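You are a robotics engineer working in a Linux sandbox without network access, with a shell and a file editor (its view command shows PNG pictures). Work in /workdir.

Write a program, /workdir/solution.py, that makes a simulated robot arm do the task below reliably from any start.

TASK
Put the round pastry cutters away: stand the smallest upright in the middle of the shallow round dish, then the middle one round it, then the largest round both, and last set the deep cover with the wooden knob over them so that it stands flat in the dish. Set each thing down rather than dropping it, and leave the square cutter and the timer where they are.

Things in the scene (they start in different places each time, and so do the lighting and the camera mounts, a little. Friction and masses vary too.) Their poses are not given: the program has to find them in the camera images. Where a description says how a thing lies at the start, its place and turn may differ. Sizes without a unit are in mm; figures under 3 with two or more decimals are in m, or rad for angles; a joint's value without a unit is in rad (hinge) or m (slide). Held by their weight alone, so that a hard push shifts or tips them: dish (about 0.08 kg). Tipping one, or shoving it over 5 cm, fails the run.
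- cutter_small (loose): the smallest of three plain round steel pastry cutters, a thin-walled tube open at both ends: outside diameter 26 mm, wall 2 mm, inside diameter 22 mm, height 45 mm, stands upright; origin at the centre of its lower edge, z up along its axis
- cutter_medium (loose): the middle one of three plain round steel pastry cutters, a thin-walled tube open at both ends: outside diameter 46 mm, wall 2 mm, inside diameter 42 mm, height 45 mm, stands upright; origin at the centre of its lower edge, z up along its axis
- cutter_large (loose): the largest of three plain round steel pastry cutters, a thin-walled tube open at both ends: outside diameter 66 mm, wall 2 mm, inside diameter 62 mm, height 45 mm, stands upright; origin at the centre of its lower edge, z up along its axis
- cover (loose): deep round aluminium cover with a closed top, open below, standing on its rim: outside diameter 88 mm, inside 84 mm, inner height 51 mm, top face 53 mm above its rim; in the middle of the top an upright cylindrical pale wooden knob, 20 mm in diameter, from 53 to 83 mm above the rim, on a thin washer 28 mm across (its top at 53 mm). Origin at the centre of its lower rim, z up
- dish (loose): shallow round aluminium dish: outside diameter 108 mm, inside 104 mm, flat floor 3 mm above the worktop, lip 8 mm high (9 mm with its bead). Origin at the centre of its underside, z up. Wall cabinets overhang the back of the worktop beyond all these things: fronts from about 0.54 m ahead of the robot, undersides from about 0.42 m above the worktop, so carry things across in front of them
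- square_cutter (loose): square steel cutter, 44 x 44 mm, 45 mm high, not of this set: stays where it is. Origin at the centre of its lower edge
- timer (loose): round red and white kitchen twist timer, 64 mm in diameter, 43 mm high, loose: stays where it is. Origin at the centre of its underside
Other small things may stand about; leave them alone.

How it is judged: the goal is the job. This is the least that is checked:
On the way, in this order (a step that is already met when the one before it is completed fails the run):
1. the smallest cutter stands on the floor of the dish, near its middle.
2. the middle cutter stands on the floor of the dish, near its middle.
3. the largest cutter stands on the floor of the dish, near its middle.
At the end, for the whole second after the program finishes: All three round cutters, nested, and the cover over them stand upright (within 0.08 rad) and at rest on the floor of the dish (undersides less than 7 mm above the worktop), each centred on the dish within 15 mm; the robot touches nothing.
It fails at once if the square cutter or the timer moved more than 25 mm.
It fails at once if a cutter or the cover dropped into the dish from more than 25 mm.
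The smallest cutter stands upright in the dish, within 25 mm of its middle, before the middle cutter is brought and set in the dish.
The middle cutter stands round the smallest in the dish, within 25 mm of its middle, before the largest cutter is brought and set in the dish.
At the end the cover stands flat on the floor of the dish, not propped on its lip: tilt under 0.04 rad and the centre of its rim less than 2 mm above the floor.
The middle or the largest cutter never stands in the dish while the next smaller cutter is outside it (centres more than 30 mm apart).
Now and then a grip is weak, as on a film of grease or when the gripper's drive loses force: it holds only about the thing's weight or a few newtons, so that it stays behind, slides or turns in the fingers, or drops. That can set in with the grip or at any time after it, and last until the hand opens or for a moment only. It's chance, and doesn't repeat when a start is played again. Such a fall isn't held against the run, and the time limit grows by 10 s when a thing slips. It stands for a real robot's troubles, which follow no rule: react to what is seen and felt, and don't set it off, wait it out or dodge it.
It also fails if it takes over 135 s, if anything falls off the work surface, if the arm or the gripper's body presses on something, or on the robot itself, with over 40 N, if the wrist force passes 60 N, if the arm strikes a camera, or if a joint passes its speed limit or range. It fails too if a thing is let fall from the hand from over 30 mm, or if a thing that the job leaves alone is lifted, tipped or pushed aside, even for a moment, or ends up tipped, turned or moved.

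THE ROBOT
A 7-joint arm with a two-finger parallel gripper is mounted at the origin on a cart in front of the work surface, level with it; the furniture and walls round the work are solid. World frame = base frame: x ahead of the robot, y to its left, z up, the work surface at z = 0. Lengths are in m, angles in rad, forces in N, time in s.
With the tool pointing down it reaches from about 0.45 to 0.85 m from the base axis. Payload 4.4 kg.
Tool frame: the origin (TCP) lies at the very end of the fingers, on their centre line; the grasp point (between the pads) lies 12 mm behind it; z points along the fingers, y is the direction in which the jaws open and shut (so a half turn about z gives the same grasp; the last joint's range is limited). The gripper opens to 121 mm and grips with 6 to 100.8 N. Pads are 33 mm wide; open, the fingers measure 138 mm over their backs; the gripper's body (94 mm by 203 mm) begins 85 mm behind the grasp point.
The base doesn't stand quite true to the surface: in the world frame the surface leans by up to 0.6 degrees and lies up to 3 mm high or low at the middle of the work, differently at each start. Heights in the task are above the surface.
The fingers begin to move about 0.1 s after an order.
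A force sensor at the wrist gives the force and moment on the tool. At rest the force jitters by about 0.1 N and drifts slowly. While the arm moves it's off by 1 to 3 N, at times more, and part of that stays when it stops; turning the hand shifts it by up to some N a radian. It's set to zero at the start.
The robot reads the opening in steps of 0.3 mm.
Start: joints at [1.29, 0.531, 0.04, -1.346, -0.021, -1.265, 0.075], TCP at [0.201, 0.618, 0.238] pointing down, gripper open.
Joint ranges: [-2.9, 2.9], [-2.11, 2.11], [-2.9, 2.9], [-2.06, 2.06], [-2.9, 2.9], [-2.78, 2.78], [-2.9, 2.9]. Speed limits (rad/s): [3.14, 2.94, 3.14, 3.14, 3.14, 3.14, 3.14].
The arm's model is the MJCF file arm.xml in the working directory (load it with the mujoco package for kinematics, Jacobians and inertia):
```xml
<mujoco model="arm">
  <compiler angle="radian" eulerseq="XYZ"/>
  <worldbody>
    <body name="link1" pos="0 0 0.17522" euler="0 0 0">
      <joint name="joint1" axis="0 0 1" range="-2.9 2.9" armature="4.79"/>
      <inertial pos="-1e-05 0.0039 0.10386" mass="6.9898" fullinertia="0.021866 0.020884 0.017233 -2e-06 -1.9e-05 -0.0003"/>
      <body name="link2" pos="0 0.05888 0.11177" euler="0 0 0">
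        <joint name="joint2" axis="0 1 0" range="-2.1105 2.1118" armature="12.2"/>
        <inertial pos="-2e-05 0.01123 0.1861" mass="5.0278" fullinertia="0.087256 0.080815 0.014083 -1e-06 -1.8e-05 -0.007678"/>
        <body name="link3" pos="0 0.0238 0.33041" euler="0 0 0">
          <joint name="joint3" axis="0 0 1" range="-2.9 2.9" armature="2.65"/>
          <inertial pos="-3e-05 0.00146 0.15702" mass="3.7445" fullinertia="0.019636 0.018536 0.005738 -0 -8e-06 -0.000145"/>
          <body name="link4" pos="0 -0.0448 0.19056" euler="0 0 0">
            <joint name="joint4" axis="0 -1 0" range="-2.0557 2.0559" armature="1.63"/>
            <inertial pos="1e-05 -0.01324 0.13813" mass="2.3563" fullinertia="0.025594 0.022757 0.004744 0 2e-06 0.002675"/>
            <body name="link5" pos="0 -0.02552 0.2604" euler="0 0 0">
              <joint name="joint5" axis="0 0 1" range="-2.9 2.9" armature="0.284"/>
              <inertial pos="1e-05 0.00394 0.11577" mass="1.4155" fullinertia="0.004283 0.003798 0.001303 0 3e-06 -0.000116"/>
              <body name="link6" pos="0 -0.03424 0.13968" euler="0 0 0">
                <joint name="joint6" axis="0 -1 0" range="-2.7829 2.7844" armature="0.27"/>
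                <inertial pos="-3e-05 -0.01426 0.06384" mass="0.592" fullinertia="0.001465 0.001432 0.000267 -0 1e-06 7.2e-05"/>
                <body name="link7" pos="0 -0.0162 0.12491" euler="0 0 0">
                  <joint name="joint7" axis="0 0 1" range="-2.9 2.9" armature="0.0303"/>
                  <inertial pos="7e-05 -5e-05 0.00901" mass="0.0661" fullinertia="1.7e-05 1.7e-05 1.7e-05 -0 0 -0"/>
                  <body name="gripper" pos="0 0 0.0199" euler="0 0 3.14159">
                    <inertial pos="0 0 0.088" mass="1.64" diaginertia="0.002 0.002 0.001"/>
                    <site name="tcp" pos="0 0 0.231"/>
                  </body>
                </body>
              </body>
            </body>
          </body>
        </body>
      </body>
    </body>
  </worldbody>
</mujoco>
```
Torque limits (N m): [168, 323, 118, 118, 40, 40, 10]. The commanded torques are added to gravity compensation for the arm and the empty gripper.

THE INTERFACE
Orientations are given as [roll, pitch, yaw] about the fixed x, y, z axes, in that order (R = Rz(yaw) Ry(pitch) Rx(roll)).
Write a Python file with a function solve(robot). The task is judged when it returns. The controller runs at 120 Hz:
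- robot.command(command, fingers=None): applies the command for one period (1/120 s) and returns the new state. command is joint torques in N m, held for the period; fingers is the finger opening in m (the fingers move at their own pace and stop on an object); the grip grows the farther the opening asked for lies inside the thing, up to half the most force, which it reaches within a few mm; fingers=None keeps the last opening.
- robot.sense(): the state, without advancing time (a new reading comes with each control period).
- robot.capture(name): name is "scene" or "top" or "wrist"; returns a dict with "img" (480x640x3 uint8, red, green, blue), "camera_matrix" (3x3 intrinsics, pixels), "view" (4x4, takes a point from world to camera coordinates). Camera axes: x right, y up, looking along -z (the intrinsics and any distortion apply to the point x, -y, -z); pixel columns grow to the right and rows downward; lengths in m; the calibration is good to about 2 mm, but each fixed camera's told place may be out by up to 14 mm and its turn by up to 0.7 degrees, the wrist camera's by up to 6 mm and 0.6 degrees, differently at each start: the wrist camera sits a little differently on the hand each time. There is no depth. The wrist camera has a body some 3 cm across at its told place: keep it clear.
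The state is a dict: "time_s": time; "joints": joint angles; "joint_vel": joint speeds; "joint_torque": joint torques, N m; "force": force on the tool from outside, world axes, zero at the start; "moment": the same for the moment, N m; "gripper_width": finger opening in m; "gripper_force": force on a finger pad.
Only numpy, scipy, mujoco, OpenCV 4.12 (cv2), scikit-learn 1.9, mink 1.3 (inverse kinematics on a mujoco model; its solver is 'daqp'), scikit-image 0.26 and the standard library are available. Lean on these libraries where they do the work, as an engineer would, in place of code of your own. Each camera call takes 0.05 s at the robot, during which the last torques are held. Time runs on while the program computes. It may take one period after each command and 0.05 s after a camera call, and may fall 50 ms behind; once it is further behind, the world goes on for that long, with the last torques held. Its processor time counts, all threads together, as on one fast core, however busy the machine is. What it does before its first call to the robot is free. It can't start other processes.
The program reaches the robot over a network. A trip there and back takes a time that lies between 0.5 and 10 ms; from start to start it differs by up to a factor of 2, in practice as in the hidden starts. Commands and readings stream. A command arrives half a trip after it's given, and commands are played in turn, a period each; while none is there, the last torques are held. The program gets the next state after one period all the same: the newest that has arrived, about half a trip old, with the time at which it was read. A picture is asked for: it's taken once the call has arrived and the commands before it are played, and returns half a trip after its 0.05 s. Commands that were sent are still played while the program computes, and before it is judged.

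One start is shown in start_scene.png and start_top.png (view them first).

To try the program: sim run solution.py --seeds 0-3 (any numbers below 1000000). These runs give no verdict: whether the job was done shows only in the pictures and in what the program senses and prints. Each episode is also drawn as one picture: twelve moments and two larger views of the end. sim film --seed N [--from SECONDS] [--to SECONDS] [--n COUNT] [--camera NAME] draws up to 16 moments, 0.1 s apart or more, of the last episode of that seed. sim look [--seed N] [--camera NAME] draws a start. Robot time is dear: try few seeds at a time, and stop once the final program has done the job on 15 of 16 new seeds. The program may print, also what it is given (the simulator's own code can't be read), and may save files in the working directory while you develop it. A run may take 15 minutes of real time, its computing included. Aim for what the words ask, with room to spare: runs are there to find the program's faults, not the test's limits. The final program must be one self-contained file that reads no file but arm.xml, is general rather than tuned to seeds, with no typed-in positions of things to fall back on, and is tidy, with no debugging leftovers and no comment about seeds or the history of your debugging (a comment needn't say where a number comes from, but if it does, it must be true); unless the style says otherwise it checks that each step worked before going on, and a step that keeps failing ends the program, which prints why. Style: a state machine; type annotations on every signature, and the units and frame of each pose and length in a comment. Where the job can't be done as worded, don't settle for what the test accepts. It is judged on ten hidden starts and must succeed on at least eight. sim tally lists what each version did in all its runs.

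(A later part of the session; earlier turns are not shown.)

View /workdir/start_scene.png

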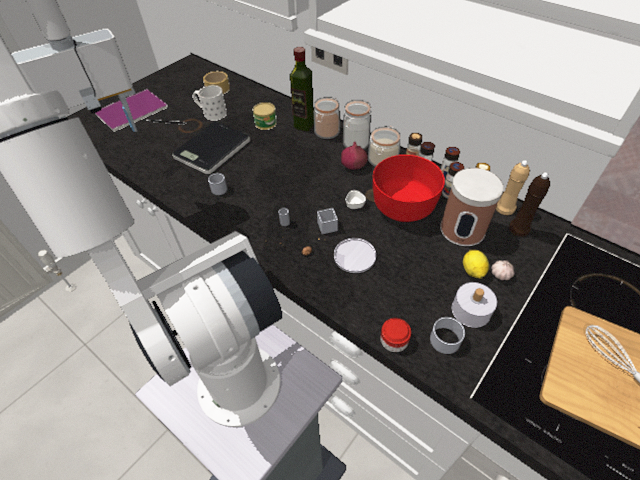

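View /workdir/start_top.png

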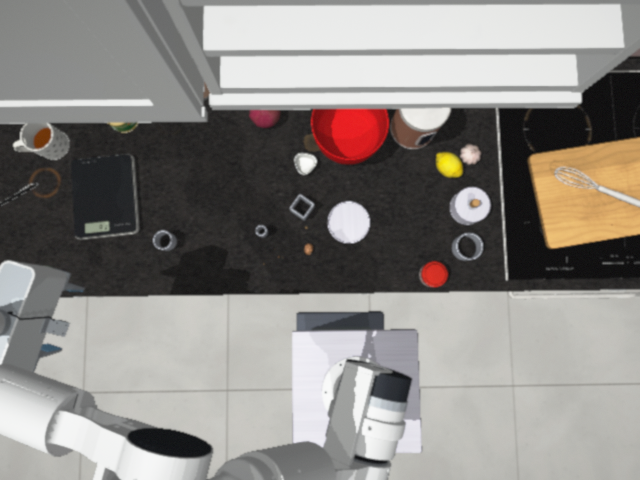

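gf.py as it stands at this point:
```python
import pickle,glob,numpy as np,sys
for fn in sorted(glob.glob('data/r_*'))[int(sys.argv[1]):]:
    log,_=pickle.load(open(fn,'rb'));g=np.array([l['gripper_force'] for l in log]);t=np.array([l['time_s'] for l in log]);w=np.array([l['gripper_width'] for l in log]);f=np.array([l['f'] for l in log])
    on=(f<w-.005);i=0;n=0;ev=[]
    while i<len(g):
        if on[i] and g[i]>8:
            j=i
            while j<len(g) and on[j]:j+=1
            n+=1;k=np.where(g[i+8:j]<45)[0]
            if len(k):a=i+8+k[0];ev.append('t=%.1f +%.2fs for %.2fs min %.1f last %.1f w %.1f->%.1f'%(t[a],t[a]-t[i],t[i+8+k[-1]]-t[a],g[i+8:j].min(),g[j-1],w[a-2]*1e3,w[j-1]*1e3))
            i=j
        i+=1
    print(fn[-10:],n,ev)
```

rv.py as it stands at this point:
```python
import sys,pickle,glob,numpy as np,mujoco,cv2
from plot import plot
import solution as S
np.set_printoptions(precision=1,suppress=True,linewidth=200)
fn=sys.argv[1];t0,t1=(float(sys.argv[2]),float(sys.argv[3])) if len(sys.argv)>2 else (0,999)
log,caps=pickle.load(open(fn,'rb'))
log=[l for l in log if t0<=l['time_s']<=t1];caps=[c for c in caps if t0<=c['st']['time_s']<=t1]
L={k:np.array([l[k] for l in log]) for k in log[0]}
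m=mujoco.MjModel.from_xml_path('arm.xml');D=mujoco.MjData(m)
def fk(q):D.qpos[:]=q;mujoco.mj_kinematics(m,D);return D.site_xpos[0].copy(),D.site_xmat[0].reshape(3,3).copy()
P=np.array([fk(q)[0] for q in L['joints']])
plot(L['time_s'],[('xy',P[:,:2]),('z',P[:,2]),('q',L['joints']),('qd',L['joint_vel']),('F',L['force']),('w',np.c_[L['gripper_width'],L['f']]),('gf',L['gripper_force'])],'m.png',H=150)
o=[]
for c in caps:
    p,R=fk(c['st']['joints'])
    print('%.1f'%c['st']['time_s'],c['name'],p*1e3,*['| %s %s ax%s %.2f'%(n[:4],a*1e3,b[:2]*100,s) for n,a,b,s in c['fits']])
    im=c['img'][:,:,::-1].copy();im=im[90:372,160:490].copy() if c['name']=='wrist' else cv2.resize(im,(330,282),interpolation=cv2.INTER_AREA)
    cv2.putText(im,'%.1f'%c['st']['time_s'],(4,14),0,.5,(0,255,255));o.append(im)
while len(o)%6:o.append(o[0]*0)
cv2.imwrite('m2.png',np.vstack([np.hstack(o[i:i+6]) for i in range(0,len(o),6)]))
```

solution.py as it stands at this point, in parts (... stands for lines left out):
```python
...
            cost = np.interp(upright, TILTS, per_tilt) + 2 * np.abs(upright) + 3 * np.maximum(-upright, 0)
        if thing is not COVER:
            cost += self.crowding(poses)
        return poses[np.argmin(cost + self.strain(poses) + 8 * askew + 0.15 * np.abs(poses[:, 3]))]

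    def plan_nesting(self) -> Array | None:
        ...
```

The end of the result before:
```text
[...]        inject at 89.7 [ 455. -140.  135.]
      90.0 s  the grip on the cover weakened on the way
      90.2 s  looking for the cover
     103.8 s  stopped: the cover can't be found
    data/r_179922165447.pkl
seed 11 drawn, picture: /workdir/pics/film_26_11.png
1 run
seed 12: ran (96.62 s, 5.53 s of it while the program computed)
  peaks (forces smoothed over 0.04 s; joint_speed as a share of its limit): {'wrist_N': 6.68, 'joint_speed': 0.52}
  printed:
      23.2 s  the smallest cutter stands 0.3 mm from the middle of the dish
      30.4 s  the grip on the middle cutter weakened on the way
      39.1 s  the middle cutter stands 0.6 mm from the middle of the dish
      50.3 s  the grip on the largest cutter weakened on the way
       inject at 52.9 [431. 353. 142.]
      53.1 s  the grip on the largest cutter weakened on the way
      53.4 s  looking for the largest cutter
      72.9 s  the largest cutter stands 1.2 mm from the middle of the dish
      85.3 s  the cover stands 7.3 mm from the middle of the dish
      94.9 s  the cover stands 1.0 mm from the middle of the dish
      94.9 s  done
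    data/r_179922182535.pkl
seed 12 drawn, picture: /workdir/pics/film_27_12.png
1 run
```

```bash
cd /workdir; python gf.py -4; python rv.py data/r_179922138242.pkl 32 60; cp m2.png a0.png; cp m.png m3.png; python rv.py data/r_179922165447.pkl 89 110; cp m2.png a1.png;python rv.py data/r_179922145955.pkl 46 58; cp m2.png a2.png; python rv.py data/r_179922182535.pkl 53 88; python -c "
import cv2,numpy as np
cv2.imwrite('m2.png',np.vstack([cv2.imread(f) for f in ['a0.png','a1.png','a2.png','m2.png']]))"
```

View /workdir/m2.png

View /workdir/m3.png

```text
138242.pkl 8 ['t=13.5 +3.63s for 3.58s min 20.7 last 50.4 w 25.4->24.7', 't=24.4 +0.19s for 0.05s min 9.4 last 9.4 w 45.5->44.7']
145955.pkl 10 []
165447.pkl 7 ['t=37.1 +5.97s for 0.12s min 3.5 last 50.4 w 44.7->44.5']
182535.pkl 6 ['t=30.2 +2.31s for 0.12s min 5.4 last 50.4 w 44.7->44.5', 't=50.1 +4.70s for 0.16s min 4.9 last 50.4 w 66.3->65.8']
32.7 wrist [458.3 104.3  97.3]
34.2 wrist [457.6 104.1 145.1] | midd [477.9 164.    8.6] ax[0. 0.] 0.21 | midd [469.6 164.   19.6] ax[13.4 27.5] 0.32 | midd [424.6 145.2  22.2] ax[71.5 69.9] 0.28 | midd [476.8 160.   45.8] ax[34.4 17.9] 0.35
40.1 top [201.3 617.7 237.9]
42.5 wrist [474.2 182.2 144.9] | midd [474.6 182.9   6.2] ax[0. 0.] 0.36 | midd [487.2 179.5  12. ] ax[-31.9   7.7] 0.38 | midd [468.7 161.2  20.2] ax[32.7 94.5] 0.91
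44.4 wrist [376.8 220.2 115.1] | dish [376.7 220.   -2.2] ax[0. 0.] 0.96 | smal [378.3 219.4   2. ] ax[0. 0.] 0.86
45.5 wrist [475.7 182.3 115. ] | midd [473.5 183.   -0.7] ax[0. 0.] 0.34 | midd [482.4 179.2  10.9] ax[-32.   14.5] 0.37 | midd [468.6 161.2  20.7] ax[32.3 94.6] 0.92
53.1 wrist [476.  183.1 114.9] | midd [472.7 182.   -4.8] ax[0. 0.] 0.36 | midd [471.9 175.7   0.2] ax[ 3.1 14.7] 0.37 | midd [469.  160.   20.5] ax[29.  95.7] 0.92
90.2 wrist [ 454.6 -174.3  135.6]
91.9 wrist [ 454.3 -174.3  145. ] | cove [ 463.3 -212.9    3.7] ax[0. 0.] 0.29 | cove [ 463.9 -213.2    3.4] ax[-1.8  0.8] 0.29 | cove [ 494.2 -212.1   36.7] ax[55.6 -2.9] 0.17
100.6 top [201.2 617.8 237.8]
103.8 wrist [444.2 -28.8 144.9] | cove [447.8 -31.7   3.2] ax[0. 0.] 0.17 | cove [441.4 -37.8  -0.9] ax[10.7 11.2] 0.20 | cove [442.8 -20.2  33.7] ax[ 20.7 -15.9] 0.23
47.1 wrist [426.9 243.8  95. ]
48.7 wrist [427.2 243.8 145.1] | larg [385.5 226.4 -11.9] ax[0. 0.] 0.45 | larg [380.7 215.8 -15.2] ax[ 7.7 24.5] 0.53 | larg [382.3 212.4  35.6] ax[99.5  8.9] 0.48 | larg [375.1 220.8   3.7] ax[ 47.4 -13.2] 0.53
53.6 top [201.1 617.7 237.8]
55.9 wrist [539.8 304.1 145.1] | larg [521.5 291.9  -5.1] ax[0. 0.] 0.90
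57.4 wrist [395.6 221.8 115.1] | dish [395.3 221.8  -2.7] ax[0. 0.] 0.95 | midd [382.  217.6  -2.9] ax[0. 0.] 0.73
53.4 wrist [428.6 391.  141.7]
54.7 wrist [428.9 390.5 145.2] | larg [422.5 439.7  11.8] ax[0. 0.] 0.38 | larg [410.7 452.4  16.2] ax[ 30.3 -30.2] 0.48 | larg [350.7 431.7  32.8] ax[98.9 14.2] 0.47 | larg [420.4 424.2   9.8] ax[-3.6 59.5] 0.49
60.2 top [201.1 617.7 237.8]
62.1 wrist [414.  303.2 145.3] | larg [395.2 290.7   0.7] ax[0. 0.] 0.93
63.1 wrist [395.2 290.6 114.9] | larg [395.5 290.6   1. ] ax[0. 0.] 0.94
66.7 wrist [396.  290.9  29. ] | larg [396.7 290.3  13.4] ax[-0.8 -0.2] 0.93
68.9 wrist [425.5 446.9  97.2] | larg [426.1 446.2  81.6] ax[0.2 0.1] 0.90 | dish [426.1 448.    1.9] ax[0. 0.] 0.92
72.9 wrist [425.6 447.4 114.9] | dish [426.  448.1   1.9] ax[0. 0.] 0.95 | larg [425.8 446.9   2. ] ax[0. 0.] 0.62
74.6 wrist [437.8 155.3 115.2] | cove [443.5 155.5   3.7] ax[0. 0.] 0.87
78.0 wrist [443.6 155.5  75.5] | cove [444.5 154.8  14.4] ax[-1.9 -0. ] 0.82
81.2 wrist [426.4 456.  143.2] | cove [425.  455.3  82.3] ax[ 1.9 -0. ] 0.78
85.3 wrist [426.2 456.1 114.9] | cove [425.7 455.6   3.9] ax[0. 0.] 0.86 | cove [425.6 455.4   4.1] ax[0.2 0.3] 0.86
86.1 wrist [426.3 456.  115.1] | cove [425.8 455.5   4.1] ax[0. 0.] 0.88
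```

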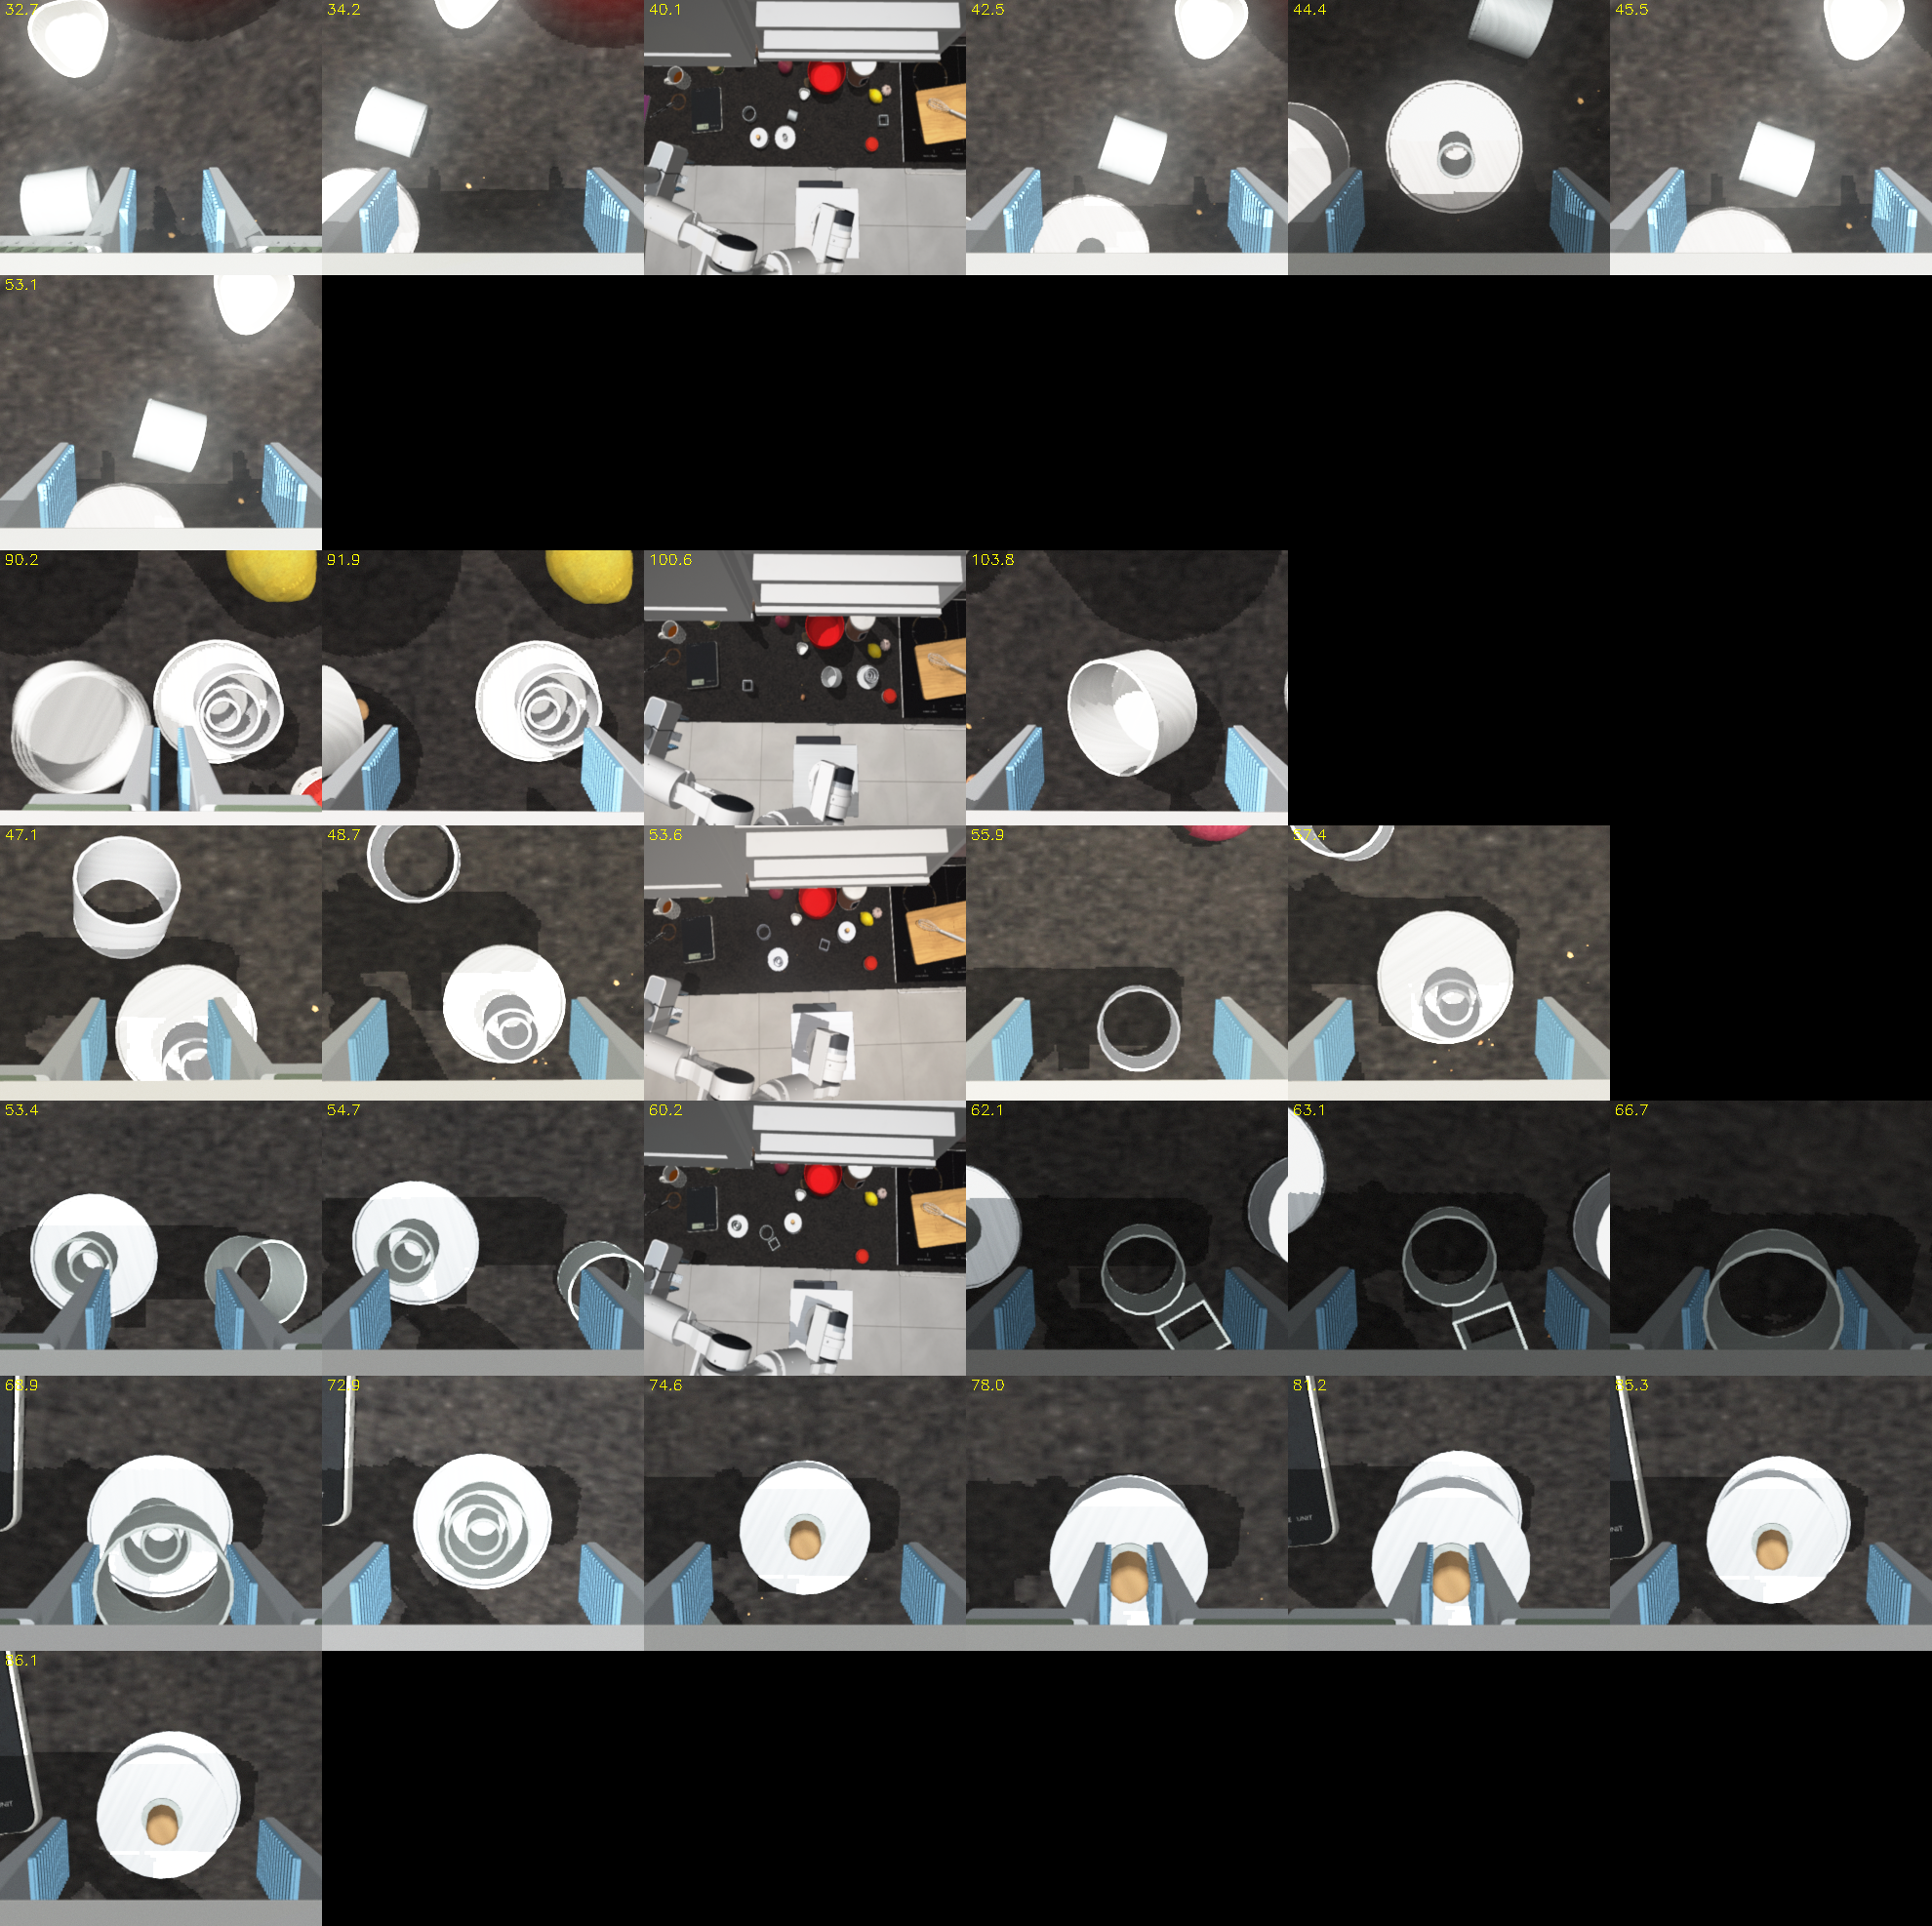

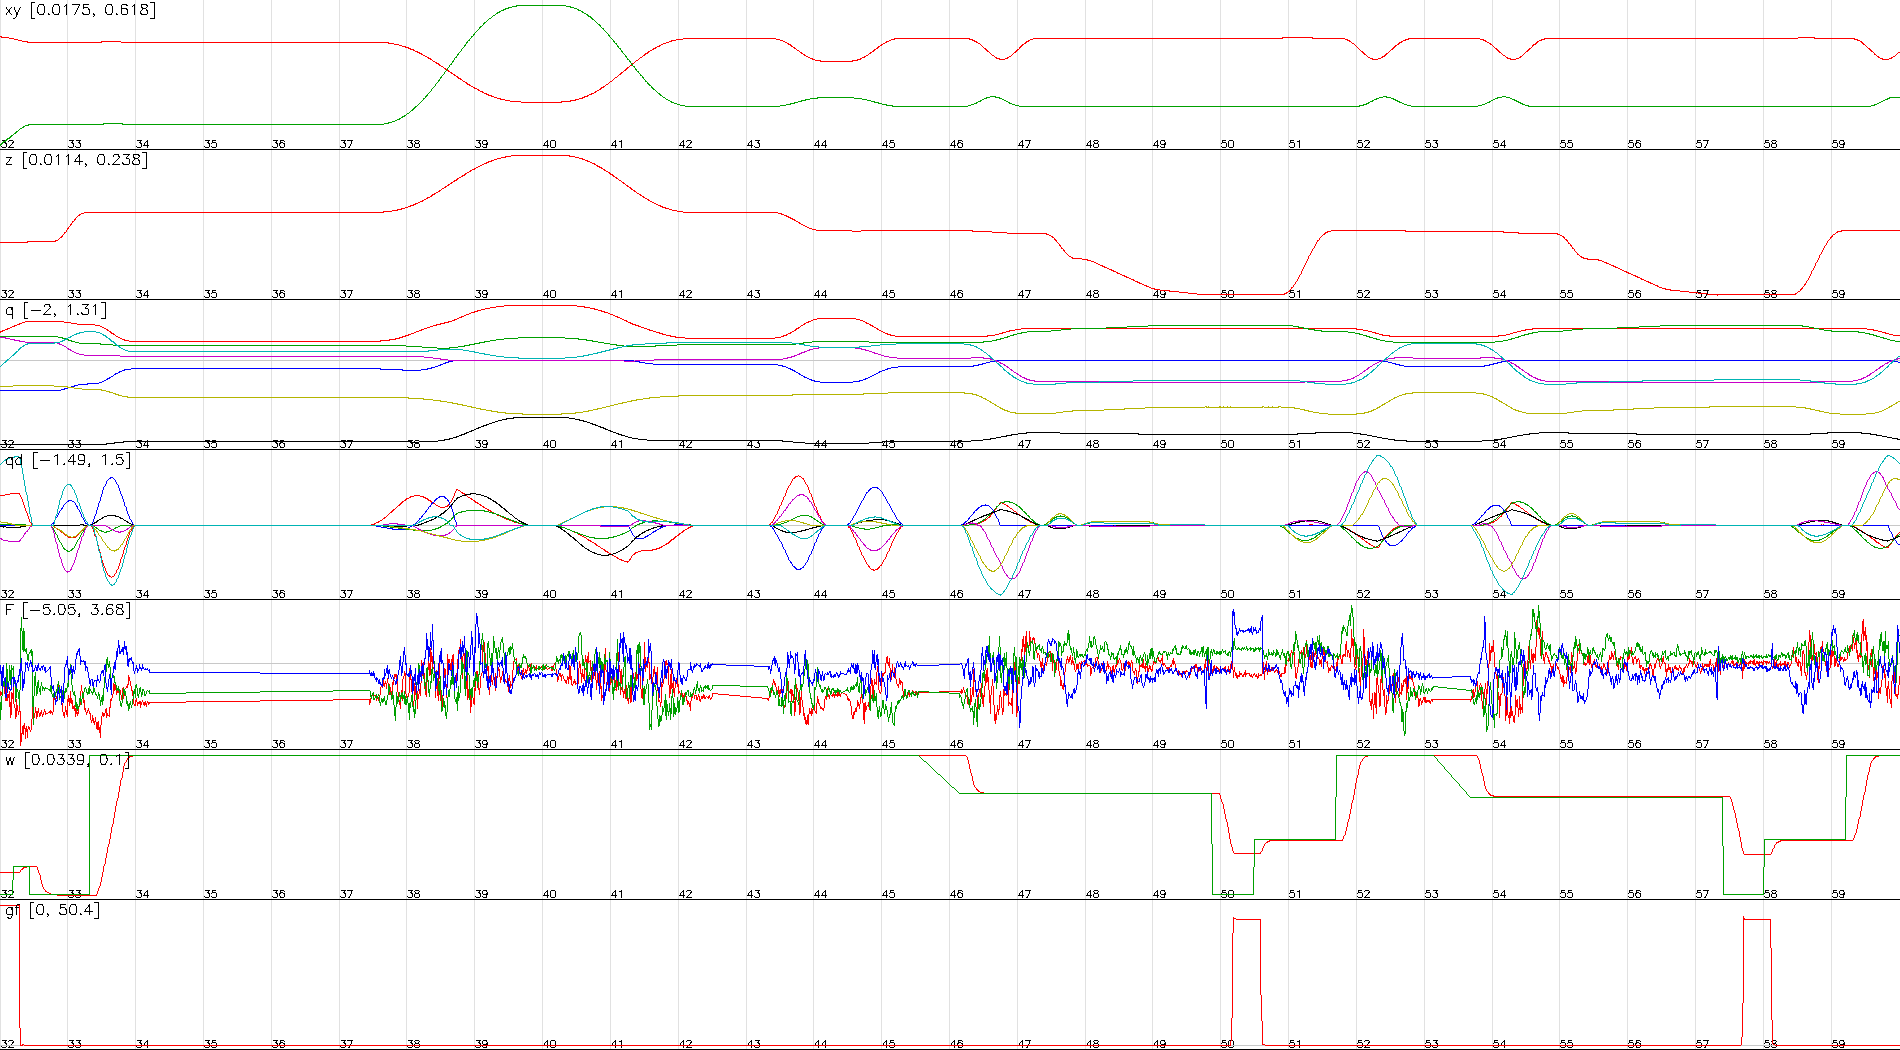

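```bash
cd /workdir; python - <<'E'
exec(open('ed.py').read())
rep('''        return poses[np.argmin(cost + self.strain(poses) + 8 * askew + 0.15 * np.abs(poses[:, 3]))]''','''        cost += (60 if self.lying else 10) * np.maximum(askew - 0.05, 0)  # the jaws can't turn a lying cutter far
        return poses[np.argmin(cost + self.strain(poses) + 0.15 * np.abs(poses[:, 3]))]''')
save()
E
wc solution.py; awk 'length>120{print FILENAME": "FNR": "length}' solution.py; sed -n 1,490p solution.py
```

```bash
cd /workdir; OMP_NUM_THREADS=1 python st2.py | grep -v '^ \[\|^[0-9] \['; (cat solution.py rec_tail.py; echo "WHICH='m';NEAR=None;DUR=.25"; cat inj_tail.py) > devi.py; sim run devi.py --seeds 9,106
```

```text
  976  6551 52711 solution.py
solution.py: 363: 123
solution.py: 397: 122
solution.py: 686: 123
solution.py: 734: 122
"""Nest three round pastry cutters in their dish and put the cover over them.

The top camera finds the things roughly. The wrist camera measures each one by
fitting its known outline to the picture's edges: where it stands, how it sits
in the fingers, and where it ends up. The wrist force sensor ends each descent.

Lengths are in m, angles in rad, forces in N and times in s. Points and
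directions are in the world frame (the robot's base frame) unless a comment
names another.

A "hand pose" is [x, y, z, yaw, tilt]: the TCP in the world frame (m), the
heading of the tool's x axis, which is the camera's side (rad), and the lean of
the fingertips towards that heading (rad). The jaw axis is always level.
"""
from __future__ import annotations

from collections import deque
from dataclasses import dataclass
from enum import Enum, auto
from typing import Any, Callable

import cv2
import mink
import mujoco
import numpy as np
from scipy.interpolate import CubicSpline
from scipy.ndimage import gaussian_filter1d
from scipy.optimize import differential_evolution
from scipy.spatial import cKDTree
from scipy.spatial.transform import Rotation

Array = np.ndarray
Search = tuple[float, float, float, float, float]  # along a frame's x, y, z (m); leans towards its x and y (rad)

PERIOD = 1 / 120  # s
UP = np.array([0.0, 0.0, 1.0])


# ----------------------------------------------------------------- the things


@dataclass(frozen=True)
class Thing:
    """A round thing. Its own frame has z up along its axis from its underside."""

    name: str
    tubes: tuple[tuple[float, float, float, float], ...]  # outer radius, bore radius, bottom, top; m, own frame
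    grip_width: float = 0.0  # m, between the pads
    grip_height: float = 0.0  # m, of the TCP, own frame

    @property
    def radius(self) -> float:
        """Outer radius of the body, m."""
        return self.tubes[0][0]

    @property
    def height(self) -> float:
        """Height of the body, without a knob, m."""
        return self.tubes[0][3]


SMALL = Thing("smallest cutter", ((0.013, 0.011, 0.0, 0.045),), 0.026, 0.016)
MEDIUM = Thing("middle cutter", ((0.023, 0.021, 0.0, 0.045),), 0.046, 0.016)
LARGE = Thing("largest cutter", ((0.033, 0.031, 0.0, 0.045),), 0.066, 0.016)
COVER = Thing("cover", ((0.044, 0.0, 0.0, 0.053),
                        (0.0097, 0.0, 0.053, 0.080),  # the knob, up to where its top is rounded off
                        (0.014, 0.0, 0.053, 0.053)), 0.020, 0.060)
DISH = Thing("dish", ((0.0543, 0.0, 0.0, 0.008),))
ORDER = (SMALL, MEDIUM, LARGE, COVER)
DISH_FLOOR = 0.003  # m above the dish's underside
SLIDE = 0.03  # m: how far a thing can slide down the pads before it leaves them


@dataclass(frozen=True)
class Sighting:
    """A thing's pose as fitted to a wrist picture."""

    origin: Array  # m, world: the centre of its underside
    axis: Array  # unit vector, world
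    score: float  # share of its visible outline that lies on edges of the picture

    @property
    def lean(self) -> float:
        """Angle between its axis and the vertical, rad."""
        return float(np.arccos(np.clip(self.axis[2], -1, 1)))


class Failure(Exception):
    """The job can't go on; the message says why."""


# -------------------------------------------------------------------- the arm

WRIST_TO_TCP = 0.376  # m, from joint 6 along the tool axis
SHOULDER = np.array([0.0, 0.0, 0.287])  # m, world
WRIST_MIN_RADIUS = 0.42  # m from the base axis: the elbow's range ends a little nearer
BODY_MAX_X = 0.605  # m, world: keeps the gripper's body from the tall things under the cabinets
FULL_OPEN = 0.121  # m
CONTACT = 5.5  # N: a rise of the upward force by this much ends a descent


def hand_rotation(pose: Array) -> Array:
    """Rotation from the tool frame to the world, for one hand pose or rows of them."""
    return Rotation.from_euler("xyz", pose[..., [4, 4, 3]] * [0, -1, 1] + [np.pi, 0, 0]).as_matrix()


def wrist_point(pose: Array) -> Array:
    """Where joint 6 meets the tool axis (m, world), for one hand pose or rows of them."""
    yaw, tilt = pose[..., 3], pose[..., 4]
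    along = np.stack([np.cos(yaw) * np.sin(tilt), np.sin(yaw) * np.sin(tilt), -np.cos(tilt)], axis=-1)
    return pose[..., :3] - WRIST_TO_TCP * along


def elbow_swivel(pose: Array) -> Array:
    """Joint 3 (rad) for hand poses: swinging the elbow out lets the wrist come nearer the shoulder."""
    nearness = np.clip((0.58 - np.linalg.norm(wrist_point(pose) - SHOULDER, axis=-1)) / 0.2, 0, 1)
    return -1.05 * nearness**2 * (3 - 2 * nearness)


def past_cabinet_limit(wrist: Array) -> Array:
    """How far (m) wrist points (m, world) lie ahead of the line that keeps the wrist's housing off the cabinets."""
    return wrist[..., 0] - np.minimum(0.47, 0.455 + 0.05 * wrist[..., 1])  # on the right its motor swings forward


def overreach(pose: Array) -> Array:
    """How far (m) hand poses take the arm beyond the room it has; zero for poses it can take."""
    wrist, yaw, tilt = wrist_point(pose), pose[..., 3], pose[..., 4]
    last_joint = np.arctan2(wrist[..., 1], wrist[..., 0]) + 1.1 * elbow_swivel(pose) - yaw  # rad, roughly
    outward = np.sin(tilt) * np.cos(last_joint)  # lean the way the forearm points, which straightens the wrist
    body_front = (pose[..., 0] - 0.097 * np.sin(tilt) * np.cos(yaw)
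                  + 0.047 * np.abs(np.cos(yaw)) + 0.102 * np.abs(np.sin(yaw)))  # m, world x
    excess = (WRIST_MIN_RADIUS - np.hypot(wrist[..., 0], wrist[..., 1]), past_cabinet_limit(wrist),
              body_front - BODY_MAX_X, 0.2 * (np.abs(last_joint) - 2.3), 0.2 * (outward - 0.33))
    return np.maximum(excess, 0).sum(axis=0)


def hand_path(start: Array, goal: Array) -> Callable[[Array], Array]:
    """Hand poses as a function of progress 0..1. The wrist goes straight, but skirts the base where it must."""
    share = np.linspace(0, 1, 41)
    poses = start + np.outer(share, goal - start)
    wrist = wrist_point(poses)[:, :2]
    line = wrist[0] + np.outer(share, wrist[-1] - wrist[0])
    radius = min(WRIST_MIN_RADIUS, *np.linalg.norm(line[[0, -1]], axis=1))
    detour = np.maximum(np.sqrt(np.maximum(radius**2 - line[:, 1] ** 2, 0)) - line[:, 0], 0)
    line[:, 0] += gaussian_filter1d(np.pad(detour, 12, "reflect", reflect_type="odd"), 2.5)[12:-12]
    poses[:, :2] += line - wrist
    return CubicSpline(share, poses)


def ease(phase: Array) -> Array:
    """Minimum-jerk progress 0..1 at a share of a move's duration."""
    return phase**3 * (10 - 15 * phase + 6 * phase**2)


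class Arm:
    """Torque control of the arm along hand poses, and the gripper."""

    STIFFNESS, DAMPING, INTEGRAL = 500.0, 36.0, 1500.0  # per unit inertia: 1/s^2, 1/s, 1/s^3
    FRICTION = np.array([1.8, 2.5, 1.4, 1.1, 0.32, 0.38, 0.09])  # N m, about 70 % of that measured

    def __init__(self, robot: Any) -> None:
        self.model = mujoco.MjModel.from_xml_path("arm.xml")
        self.model.opt.gravity[:] = 0  # the robot compensates for gravity itself
        self.model.opt.disableflags |= mujoco.mjtDisableBit.mjDSBL_LIMIT
        self.data = mujoco.MjData(self.model)
        self.ik = mink.Configuration(self.model)
        self.hand_task = mink.FrameTask("tcp", "site", 1.0, 1.0)
        self.elbow_task = mink.PostureTask(self.model, np.array([0, 0, 0.01, 0, 0, 0, 0]))
        self.limits = [mink.ConfigurationLimit(self.model, min_distance_from_limits=0.025)]
        self.robot = robot
        self.state = robot.sense()
        self.fingers = FULL_OPEN  # m, the opening asked for
        position, rotation = self.tool()
        self.pose = np.array([*position, np.arctan2(rotation[1, 0], rotation[0, 0]), 0.0])  # hand pose asked for
        self.swivel = float(self.state["joints"][2])  # rad
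        self.ik.update(self.state["joints"])
        self.joints = self._solve_ik(self.pose, self.swivel)  # rad
        self.speeds = np.zeros(7)  # rad/s
        self.integral = np.zeros(7)  # rad/s^2
        self.upward = deque([0.0], maxlen=36)  # N, the latest readings of the force along world z

    def tool(self) -> tuple[Array, Array]:
        """Measured TCP position (m, world) and rotation from the tool frame to the world."""
        self.data.qpos[:] = self.state["joints"]
        mujoco.mj_kinematics(self.model, self.data)
        return self.data.site_xpos[0].copy(), self.data.site_xmat[0].reshape(3, 3).copy()

    def _solve_ik(self, pose: Array, swivel: float) -> Array:
        """Joint angles (rad), near the last ones solved for, of a hand pose with joint 3 at swivel (rad)."""
        rotation = mink.SO3.from_matrix(hand_rotation(pose))
        self.hand_task.set_target(mink.SE3.from_rotation_and_translation(rotation, pose[:3]))
        self.elbow_task.set_target(np.array([0, 0, swivel, 0, 0, 0, 0]))
        for _ in range(2):
            step = mink.solve_ik(self.ik, [self.hand_task, self.elbow_task], 1.0, "daqp", 1e-8, limits=self.limits)
            self.ik.integrate_inplace(step, 1.0)
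        return self.ik.q.copy()

    def _track(self, joints: Array) -> None:
        """One period of computed-torque control towards the joint angles (rad)."""
        speeds = (joints - self.joints) / PERIOD
        error = self.joints - self.state["joints"]
        self.integral += self.INTEGRAL * error * PERIOD
        self.data.qpos[:], self.data.qvel[:] = joints, speeds
        self.data.qacc[:] = (np.clip((speeds - self.speeds) / PERIOD, -10, 10) + self.STIFFNESS * error
                             + self.DAMPING * (self.speeds - self.state["joint_vel"]) + self.integral)
        mujoco.mj_inverse(self.model, self.data)
        self.joints, self.speeds = joints, speeds
        self._send(self.data.qfrc_inverse + self.FRICTION * np.tanh(speeds / 0.02))

    def _send(self, torques: Array) -> None:
        """Apply the torques (N m) for one period."""
        self.state = self.robot.command(torques, self.fingers)
        self.upward.append(float(self.state["force"][2]))

    def _go(self, pose: Array, swivel: float) -> None:
        """One period towards a hand pose with joint 3 at swivel (rad)."""
        self.pose, self.swivel = pose, swivel
        self._track(self._solve_ik(pose, swivel))

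    def _duration(self, path: Callable[[Array], Array], speed: float) -> float:
        """Time (s) for a path with the TCP at up to speed (m/s), gentle accelerations and the joints at half speed."""
        steps = 30
        poses = path(ease(np.linspace(0, 1, steps + 1)))
        strides = np.linalg.norm(np.diff(poses[:, :3], axis=0), axis=1)
        joints = np.array([self._solve_ik(pose, elbow_swivel(pose)) for pose in poses])
        self.ik.update(self.joints)
        if joints[:, 5].max() > -0.03:
            raise Failure("the way there leads through the wrist's singularity")
        turns = np.abs(np.diff(joints, axis=0))
        return max(0.4, steps * strides.max() / speed, np.sqrt(7.2 * strides.sum()),
                   steps * turns.max() / 1.6, np.sqrt(turns.sum(axis=0).max()))

    def hold(self, seconds: float) -> None:
        """Stay at the hand pose."""
        for _ in range(round(seconds / PERIOD)):
            self._track(self.joints)

    def move(self, goal: Array, speed: float = 0.45, abort: Callable[[], bool] | None = None) -> bool:
        """Go smoothly to a hand pose at up to speed (m/s). Brakes and returns False if abort() turns true."""
        start, path = self.pose, hand_path(self.pose, goal)
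        duration = self._duration(path, speed)
        swivel_error = self.swivel - elbow_swivel(start)
        phase, rate, braking = 0.0, 1.0, False
        while phase < 1 and rate > 0:
            phase = min(1.0, phase + rate * PERIOD / duration)
            progress = ease(phase)
            pose = path(progress)
            self._go(pose, elbow_swivel(pose) + (1 - progress) * swivel_error)
            braking = braking or (abort is not None and abort())
            rate -= braking * PERIOD / 0.18
        return not braking

    def move_to_height(self, z: float, speed: float = 0.45, abort: Callable[[], bool] | None = None) -> bool:
        """Move the TCP straight up or down to z (m, world)."""
        return self.move(np.array([*self.pose[:2], z, *self.pose[3:]]), speed, abort)

    def descend(self, slow_z: float, end_z: float, abort: Callable[[], bool] | None = None) -> bool:
        """Lower the TCP to end_z, creeping below slow_z (m, world). True if it met something first."""
        speed = 0.0  # m/s
        while self.pose[2] > end_z and not (abort is not None and abort()):
            allowed = min(0.05, np.sqrt(0.012**2 + 0.4 * max(0.0, self.pose[2] - slow_z)))
            speed = min(allowed, speed + 0.2 * PERIOD)
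            pose = self.pose - np.array([0, 0, speed * PERIOD, 0, 0])
            self._go(pose, elbow_swivel(pose))
            history = list(self.upward)
            if np.mean(history[-2:]) - np.median(history[:-6]) > CONTACT:
                self.hold(0.1)
                return True
        self.hold(0.1)
        return False

    def set_fingers(self, opening: float) -> None:
        """Ask for an opening (m) and wait until the fingers have got there or stopped."""
        travel = abs(opening - self.state["gripper_width"])
        self.fingers = opening
        if travel > 0.001:
            self.hold(0.3 + travel / 0.15)

    def capture(self, camera: str) -> dict[str, Array]:
        """Come to rest and take a picture. Joint friction holds the arm while the picture is worked on."""
        self.hold(0.2)
        self.integral[:] = 0
        self._send(np.zeros(7))
        return self.robot.capture(camera)


# ----------------------------------------------------------------- the cameras

FOUND = 0.55  # the least score of a sighting that is believed
SURE = 0.72  # a score that ends the search for a better pose
LEVEL = np.eye(3)  # rotation to the world of a thing that stands
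ON_ITS_SIDE = np.roll(LEVEL, 1, axis=0)  # the same for one that lies along world x; its y is up


def project(shot: dict[str, Array], points: Array) -> Array:
    """Pixels (column, row) of points (m, world) in a picture."""
    seen = (points @ shot["view"][:3, :3].T + shot["view"][:3, 3]) * [1, -1, -1] @ shot["camera_matrix"].T
    return seen[..., :2] / seen[..., 2:]


class Overview:
    """The top picture, resampled on a level grid over the front of the worktop."""

    CELL = 0.002  # m
    SEARCHED = ((0.25, 0.64), (-0.44, 0.58))  # m, world: x and y ranges

    def __init__(self, shot: dict[str, Array]) -> None:
        self.shot = shot
        axes = [np.arange(low - 0.06, high + 0.06, self.CELL) for low, high in self.SEARCHED]
        self.grid = np.stack(np.meshgrid(*axes, indexing="ij"), axis=-1)  # m, world x and y

    def _plan_view(self, z: float) -> Array:
        """Colours on the grid at height z (m, world)."""
        pixels = project(self.shot, np.dstack([self.grid, np.full(self.grid.shape[:2], z)]))
        return cv2.remap(self.shot["img"], pixels.astype(np.float32), None, cv2.INTER_CUBIC)

    def find(self, thing: Thing) -> Array:
        """Likeliest place (m, world x and y) of the upright thing: where a circle of its size stands out all round."""
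        light = np.log(self._plan_view(thing.height).min(axis=2).astype(np.float32) + 20)

        def around(radius: float) -> Array:
            """For each cell, the brightness at 24 points of a circle of the radius (m) about it."""
            steps = radius / self.CELL * np.exp(1j * np.arange(24) * np.pi / 12)
            return np.array([cv2.warpAffine(light, np.array([[1, 0, s.real], [0, 1, s.imag]]), light.shape[::-1],
                                            borderMode=cv2.BORDER_REPLICATE) for s in steps])

        if thing.tubes[0][1]:
            contrast = around(thing.radius - 0.001) - (around(thing.radius - 0.007) + around(thing.radius + 0.005)) / 2
        else:
            contrast = around(thing.radius - 0.005) - around(thing.radius + 0.005)
        low, high = np.transpose(self.SEARCHED)
        inside = ((self.grid > low) & (self.grid < high)).all(axis=2)
        score = (contrast.mean(axis=0) - 1.5 * contrast.std(axis=0))[inside]
        if score.max() < 0.11:
            raise Failure(f"the top camera shows no {thing.name} standing on the worktop")
        return self.grid[inside][score.argmax()]

    def occupied(self) -> Array:
        """Points (m, world x and y) where something other than the dark worktop shows."""
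        light = self._plan_view(0.03).max(axis=2)
        return self.grid[(light > 1.5 * np.median(light) + 10) & (self.grid[..., 0] > self.SEARCHED[0][0] + 0.02)]


class CloseUp:
    """A wrist picture, prepared for fitting the outlines of things to its edges."""

    DIRECTIONS = 16  # bins of the direction in which an edge gets brighter
    WINDOW = np.s_[90:372, 160:490]  # the part of the picture that shows what is under the hand
    FINE = (0.0016, 0.0016, 0.004, 0.08, 0.08)  # m, m, m, rad, rad: the usual steps of a search

    def __init__(self, shot: dict[str, Array], tool: tuple[Array, Array], opening: float, offset: Array) -> None:
        """tool is as from Arm.tool; opening is the fingers' (m); offset corrects the camera's place (m, tool frame)."""
        self.tcp, self.tool_rotation = tool
        self.opening = opening
        self.intrinsics = shot["camera_matrix"].copy()
        self.intrinsics[:2, 2] -= self.WINDOW[1].start, self.WINDOW[0].start
        self.to_camera = np.diag([1.0, -1.0, -1.0]) @ shot["view"][:3, :3]
        self.eye = np.linalg.inv(shot["view"])[:3, 3] + self.tool_rotation @ offset  # m, world
        image = shot["img"][self.WINDOW].astype(np.float32)
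        self.edge_distance = self._edge_distances(image, np.percentile(shot["img"][:340], 45))
        red, green, blue = np.moveaxis(cv2.GaussianBlur(image, (0, 0), 1.0), 2, 0)
        wood = (red - blue > np.minimum(0.2 * red + 8, 45)) & (green > 0.55 * red) & (green > blue)
        self.wood_distance = cv2.distanceTransform((~wood).astype(np.uint8), cv2.DIST_L2, 3)  # pixels to the knob's colour

    def _edge_distances(self, image: Array, worktop: float) -> Array:
        """Per direction bin, each pixel's distance to the nearest such edge, leaving out the worktop's grain."""
        grey = cv2.GaussianBlur(image.mean(axis=2), (0, 0), 0.8)
        dx, dy = cv2.Sobel(grey, -1, 1, 0) / 8, cv2.Sobel(grey, -1, 0, 1) / 8  # grey levels per pixel
        edges = cv2.Canny((64 * dx).astype(np.int16), (64 * dy).astype(np.int16), 80, 130, L2gradient=True) > 0
        edges &= (cv2.dilate(grey, np.ones((3, 3))) > 1.4 * worktop) | (np.hypot(dx, dy) > 7)
        direction = np.arctan2(dy[edges], dx[edges])
        distances = []
        for middle in np.arange(self.DIRECTIONS) * 2 * np.pi / self.DIRECTIONS:
            free = np.ones(grey.shape, np.uint8)
            free[edges] = np.cos(direction - middle) < np.cos(0.4)
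            distances.append(cv2.distanceTransform(free, cv2.DIST_L2, 3))
        burnt_out = cv2.erode(grey, np.ones((3, 3))) > 248  # can't show an edge: counts as a near miss
        return np.minimum(distances, np.where(burnt_out, 1.8, 99).astype(np.float32))

    def _outline(self, thing: Thing, origins: Array, axes: Array, count: int) -> tuple[Array, Array, Array]:
        """Outline samples for rows of poses: points and arcs (m, world), and whether the thing itself shows them."""
        eye = self.eye - origins
        eye_z = np.sum(eye * axes, axis=1, keepdims=True)  # m, own frame, whose x points to the camera's side
        side = eye - eye_z * axes
        eye_x = np.linalg.norm(side, axis=1, keepdims=True) + 1e-9
        frames = np.stack([side / eye_x, np.cross(axes, side / eye_x), axes], axis=1)
        angle = (np.arange(count) + 0.5) * 2 * np.pi / count
        cos, sin, zero = np.cos(angle), np.sin(angle), np.zeros(count)
        points, arcs, shown = [], [], []
        for outer, bore, bottom, top in thing.tubes:
            for z, other, face_shows in ((top, bottom, eye_z > top), (bottom, top, eye_z < bottom)):
                for radius in (outer, bore) if bore else (outer,):
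                    if radius == outer:
                        shows = eye_x * cos > radius
                    else:
                        share = (other - z) / (eye_z - z)
                        at_other_end = np.hypot(radius * cos + share * (eye_x - radius * cos), radius * sin * (1 - share))
                        shows = (share > 0) & (share < 1) & (at_other_end < bore)
                    points.append(np.stack([radius * cos, radius * sin, zero + z], axis=1) @ frames)
                    arcs.append(np.stack([-sin, cos, zero], axis=1) * 2 * np.pi * radius / count @ frames)
                    shown.append(shows | face_shows)
            heights = np.linspace(bottom, top, count // 4 + 1)[1::2]  # m, own frame: samples of the wall's two sides
            grazing = np.arccos(np.minimum(outer / eye_x, 1))
            for sign in (-1, 1):
                wall = np.broadcast_arrays(outer * np.cos(grazing), sign * outer * np.sin(grazing), heights)
                points.append(np.stack(wall, axis=-1) @ frames)
                arcs.append(np.tile((top - bottom) / len(heights) * UP, (len(heights), 1)) @ frames)
                shown.append(np.repeat(eye_x > outer, len(heights), axis=1))
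        return origins[:, None] + np.hstack(points), np.hstack(arcs), np.hstack(shown)

    def _behind_hand(self, points: Array) -> Array:
        """Whether the fingers or the gripper's body hide points (m, world)."""
        eye = (self.eye - self.tcp) @ self.tool_rotation  # m, tool frame
        local = (points - self.tcp) @ self.tool_rotation
        at_tips = eye + (local - eye) * (eye[2] / (eye[2] - local[..., 2:]))  # sight lines at the fingertips' plane
        back, out = 0.019 - at_tips[..., 0], np.abs(at_tips[..., 1]) - self.opening / 2
        beyond_pad = np.abs(local[..., 1]) > self.opening / 2 + 0.002
        return (back > 0.053) | (beyond_pad & (back > 0) & (out > -0.001) & (out < 0.010 + 0.8 * back))

    def _match(self, thing: Thing, origins: Array, axes: Array, count: int, blur: float) -> Array:
        """For rows of poses, the share of the visible outline within about blur (pixels) of an edge."""
        points, arcs, shown = self._outline(thing, origins, axes, count)
        matrix = (self.intrinsics @ self.to_camera).T
        seen, along = (points - self.eye) @ matrix, arcs @ matrix
        pixel = seen[..., :2] / seen[..., 2:]
        tangent = (along[..., :2] - pixel * along[..., 2:]) / seen[..., 2:]
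        _, rows, columns = self.edge_distance.shape
        u, v = np.clip(pixel[..., 0], 0, columns - 1.01), np.clip(pixel[..., 1], 0, rows - 1.01)
        in_view = (u == pixel[..., 0]) & (v == pixel[..., 1]) & ~self._behind_hand(points)
        inward = np.rint(np.arctan2(-tangent[..., 0], tangent[..., 1]) * self.DIRECTIONS / (2 * np.pi)).astype(int)
        column, row = u.astype(int), v.astype(int)
        a, b, table = u - column, v - row, self.edge_distance.ravel()
        distance = np.inf
        for turn in (0,) if thing is DISH else (0, self.DIRECTIONS // 2):  # the dish always outshines the worktop
            i = ((inward + turn) % self.DIRECTIONS * rows + row) * columns + column
            distance = np.minimum(distance, (table[i] * (1 - a) + table[i + 1] * a) * (1 - b)
                                  + (table[i + columns] * (1 - a) + table[i + columns + 1] * a) * b)
        length = np.hypot(tangent[..., 0], tangent[..., 1]) * shown
        matched = length * in_view * np.exp(-0.5 * (distance / blur) ** 2)
        if thing is COVER:
            knob = (origins + 0.072 * axes - self.eye) @ matrix
            column, row = np.clip(knob[:, :2] / knob[:, 2:], 0, [columns - 1, rows - 1]).astype(int).T
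            matched *= np.where(self.wood_distance[row, column] < 18, 1.0, 0.4)[:, None]
        else:
            matched *= self.wood_distance[row, column] > 3
        return matched.sum(axis=1) / (np.maximum((length * in_view).sum(axis=1), 0.75 * length.sum(axis=1)) + 10)

    def fit(self, thing: Thing, origin: Array, span: Search, frame: Array = LEVEL, steps: Search = FINE) -> Sighting:
        """Best pose of the thing near origin (m, world) with its axis near the z of frame, a rotation to the world.

        A grid of the steps covers span either way about the thing's middle; its best poses are then refined.
        """
        middle = origin + thing.height / 2 * frame[:, 2]

        def poses(shifts: Array) -> tuple[Array, Array]:
            """Origins (m, world) and axes for rows of shifts within span."""
            axes = Rotation.from_euler("xy", shifts[:, [4, 3]] * [-1, 1]).apply(UP) @ frame.T
            return middle + shifts[:, :3] @ frame.T - thing.height / 2 * axes, axes

        coarseness = steps[0] / self.FINE[0]
        ticks = [np.arange(-(reach // step), reach // step + 1) * step for reach, step in zip(span, steps)]
        grid = np.stack(np.meshgrid(*ticks), axis=-1).reshape(-1, 5)
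        rough = np.concatenate([self._match(thing, *poses(part), 16, 2.0 * coarseness)
                                for part in np.array_split(grid, len(grid) // 400 + 1)])
        rng = np.random.default_rng(0)
        starts = np.resize(grid[np.argsort(-rough)[:12]], (48, 5))
        starts[12:] += rng.uniform(-0.6, 0.6, (36, 5)) * steps
        best = differential_evolution(lambda shifts: -self._match(thing, *poses(shifts.T), 40, 1.2),
                                      [(-reach, reach) for reach in span], init=starts, tol=0.002, polish=False,
                                      maxiter=round(20 * coarseness**2), mutation=(0.3, 0.8), recombination=0.9,
                                      vectorized=True, updating="deferred", rng=rng)
        origins, axes = poses(best.x[None])
        return Sighting(origins[0], axes[0], -float(best.fun))

    def locate(self, thing: Thing, place: Array, reach: float) -> Sighting:
        """Best pose within reach (m) of a place on the worktop (m, world): level, or else lying, propped or perched."""
        level = self.fit(thing, place, (reach, reach, 0.0105, 0, 0))
        if level.score > SURE:
            return level
        best = self.fit(thing, level.origin, (0.007, 0.007, 0.0125, 0.33, 0.33))
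        if thing is not COVER:
            lying = self.fit(thing, place + [-thing.height / 2, 0, thing.radius + 0.002],
                             (reach, 0.008, reach, 1.7, 0.15), ON_ITS_SIDE, (0.003, 0.009, 0.003, 0.16, 0.16))
            best = lying if lying.score > max(SURE - 0.03, best.score) else best  # straight edges are easily mistaken
        if best.score < SURE:
            perched = self.fit(thing, place + 0.028 * UP, (reach, reach, 0.03, 0.65, 0.65),
                               steps=(0.0042, 0.0042, 0.0104, 0.21, 0.21))
            best = perched if perched.score > best.score else best
        return best if best.score > max(level.score + 0.12, FOUND + 0.07) else level
```

```text
seed 9: ran (110.32 s, 6.97 s of it while the program computed)
  peaks (forces smoothed over 0.04 s; joint_speed as a share of its limit): {'wrist_N': 7.54, 'joint_speed': 0.52}
  printed:
      19.2 s  the smallest cutter stands 0.6 mm from the middle of the dish
       inject at 26.8 [473.  61.  97.]
      27.1 s  the grip on the middle cutter weakened on the way
      27.3 s  looking for the middle cutter
      38.7 s  the smallest cutter stands 1.5 mm from the middle of the dish
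      45.9 s  setting the middle cutter aside to grip it afresh
      61.6 s  setting the middle cutter aside to grip it afresh
      85.4 s  the middle cutter stands 2.1 mm from the middle of the dish
      97.7 s  the largest cutter stands 2.5 mm from the middle of the dish
     108.5 s  the cover stands 1.4 mm from the middle of the dish
     108.5 s  done
    data/r_179922208972.pkl
seed 106: ran (85.98 s, 7.64 s of it while the program computed)
  peaks (forces smoothed over 0.04 s; joint_speed as a share of its limit): {'wrist_N': 7.05, 'joint_speed': 0.52}
  printed:
      11.1 s  the fingers didn't close firmly on the smallest cutter
      27.9 s  the smallest cutter stands 1.2 mm from the middle of the dish
       inject at 35.8 [492.  49. 139.]
      36.0 s  the grip on the middle cutter weakened on the way
      36.3 s  looking for the middle cutter
      50.6 s  the middle cutter stands 0.7 mm from the middle of the dish
      61.5 s  the largest cutter stands 0.4 mm from the middle of the dish
      73.6 s  looking for the cover
      81.8 s  stopped: the cover can't be found
    data/r_179922204703.pkl
seed 9 drawn, picture: /workdir/pics/film_29_9.png
seed 106 drawn, picture: /workdir/pics/film_29_106.png
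2 run
multiprocessing.pool.RemoteTraceback: 
"""
Traceback (most recent call last):
  File "/workdir/st2.py", line 31, in one
    seq+=st.name[0] if st in(State.SET_ASIDE,State.GRASP) else '';st=getattr(J,st.name.lower())()
                                                                     ~~~~~~~~~~~~~~~~~~~~~~~~~~^^
  File "/workdir/solution.py", line 935, in set_aside
    self.lower_onto(self.worktop_z, 0.022)
    ~~~~~~~~~~~~~~~^^^^^^^^^^^^^^^^^^^^^^^
TypeError: one.<locals>.lower() takes 1 positional argument but 2 were given
"""

The above exception was the direct cause of the following exception:

Traceback (most recent call last):
  File "/workdir/st2.py", line 38, in <module>
    o=Pool(4).starmap(one,[(s,lie) for s in range(80 if lie else 60)]);r=np.array([x[1] for x in o]);print(collections.Counter(x[0] for x in o))
TypeError: one.<locals>.lower() takes 1 positional argument but 2 were given
```

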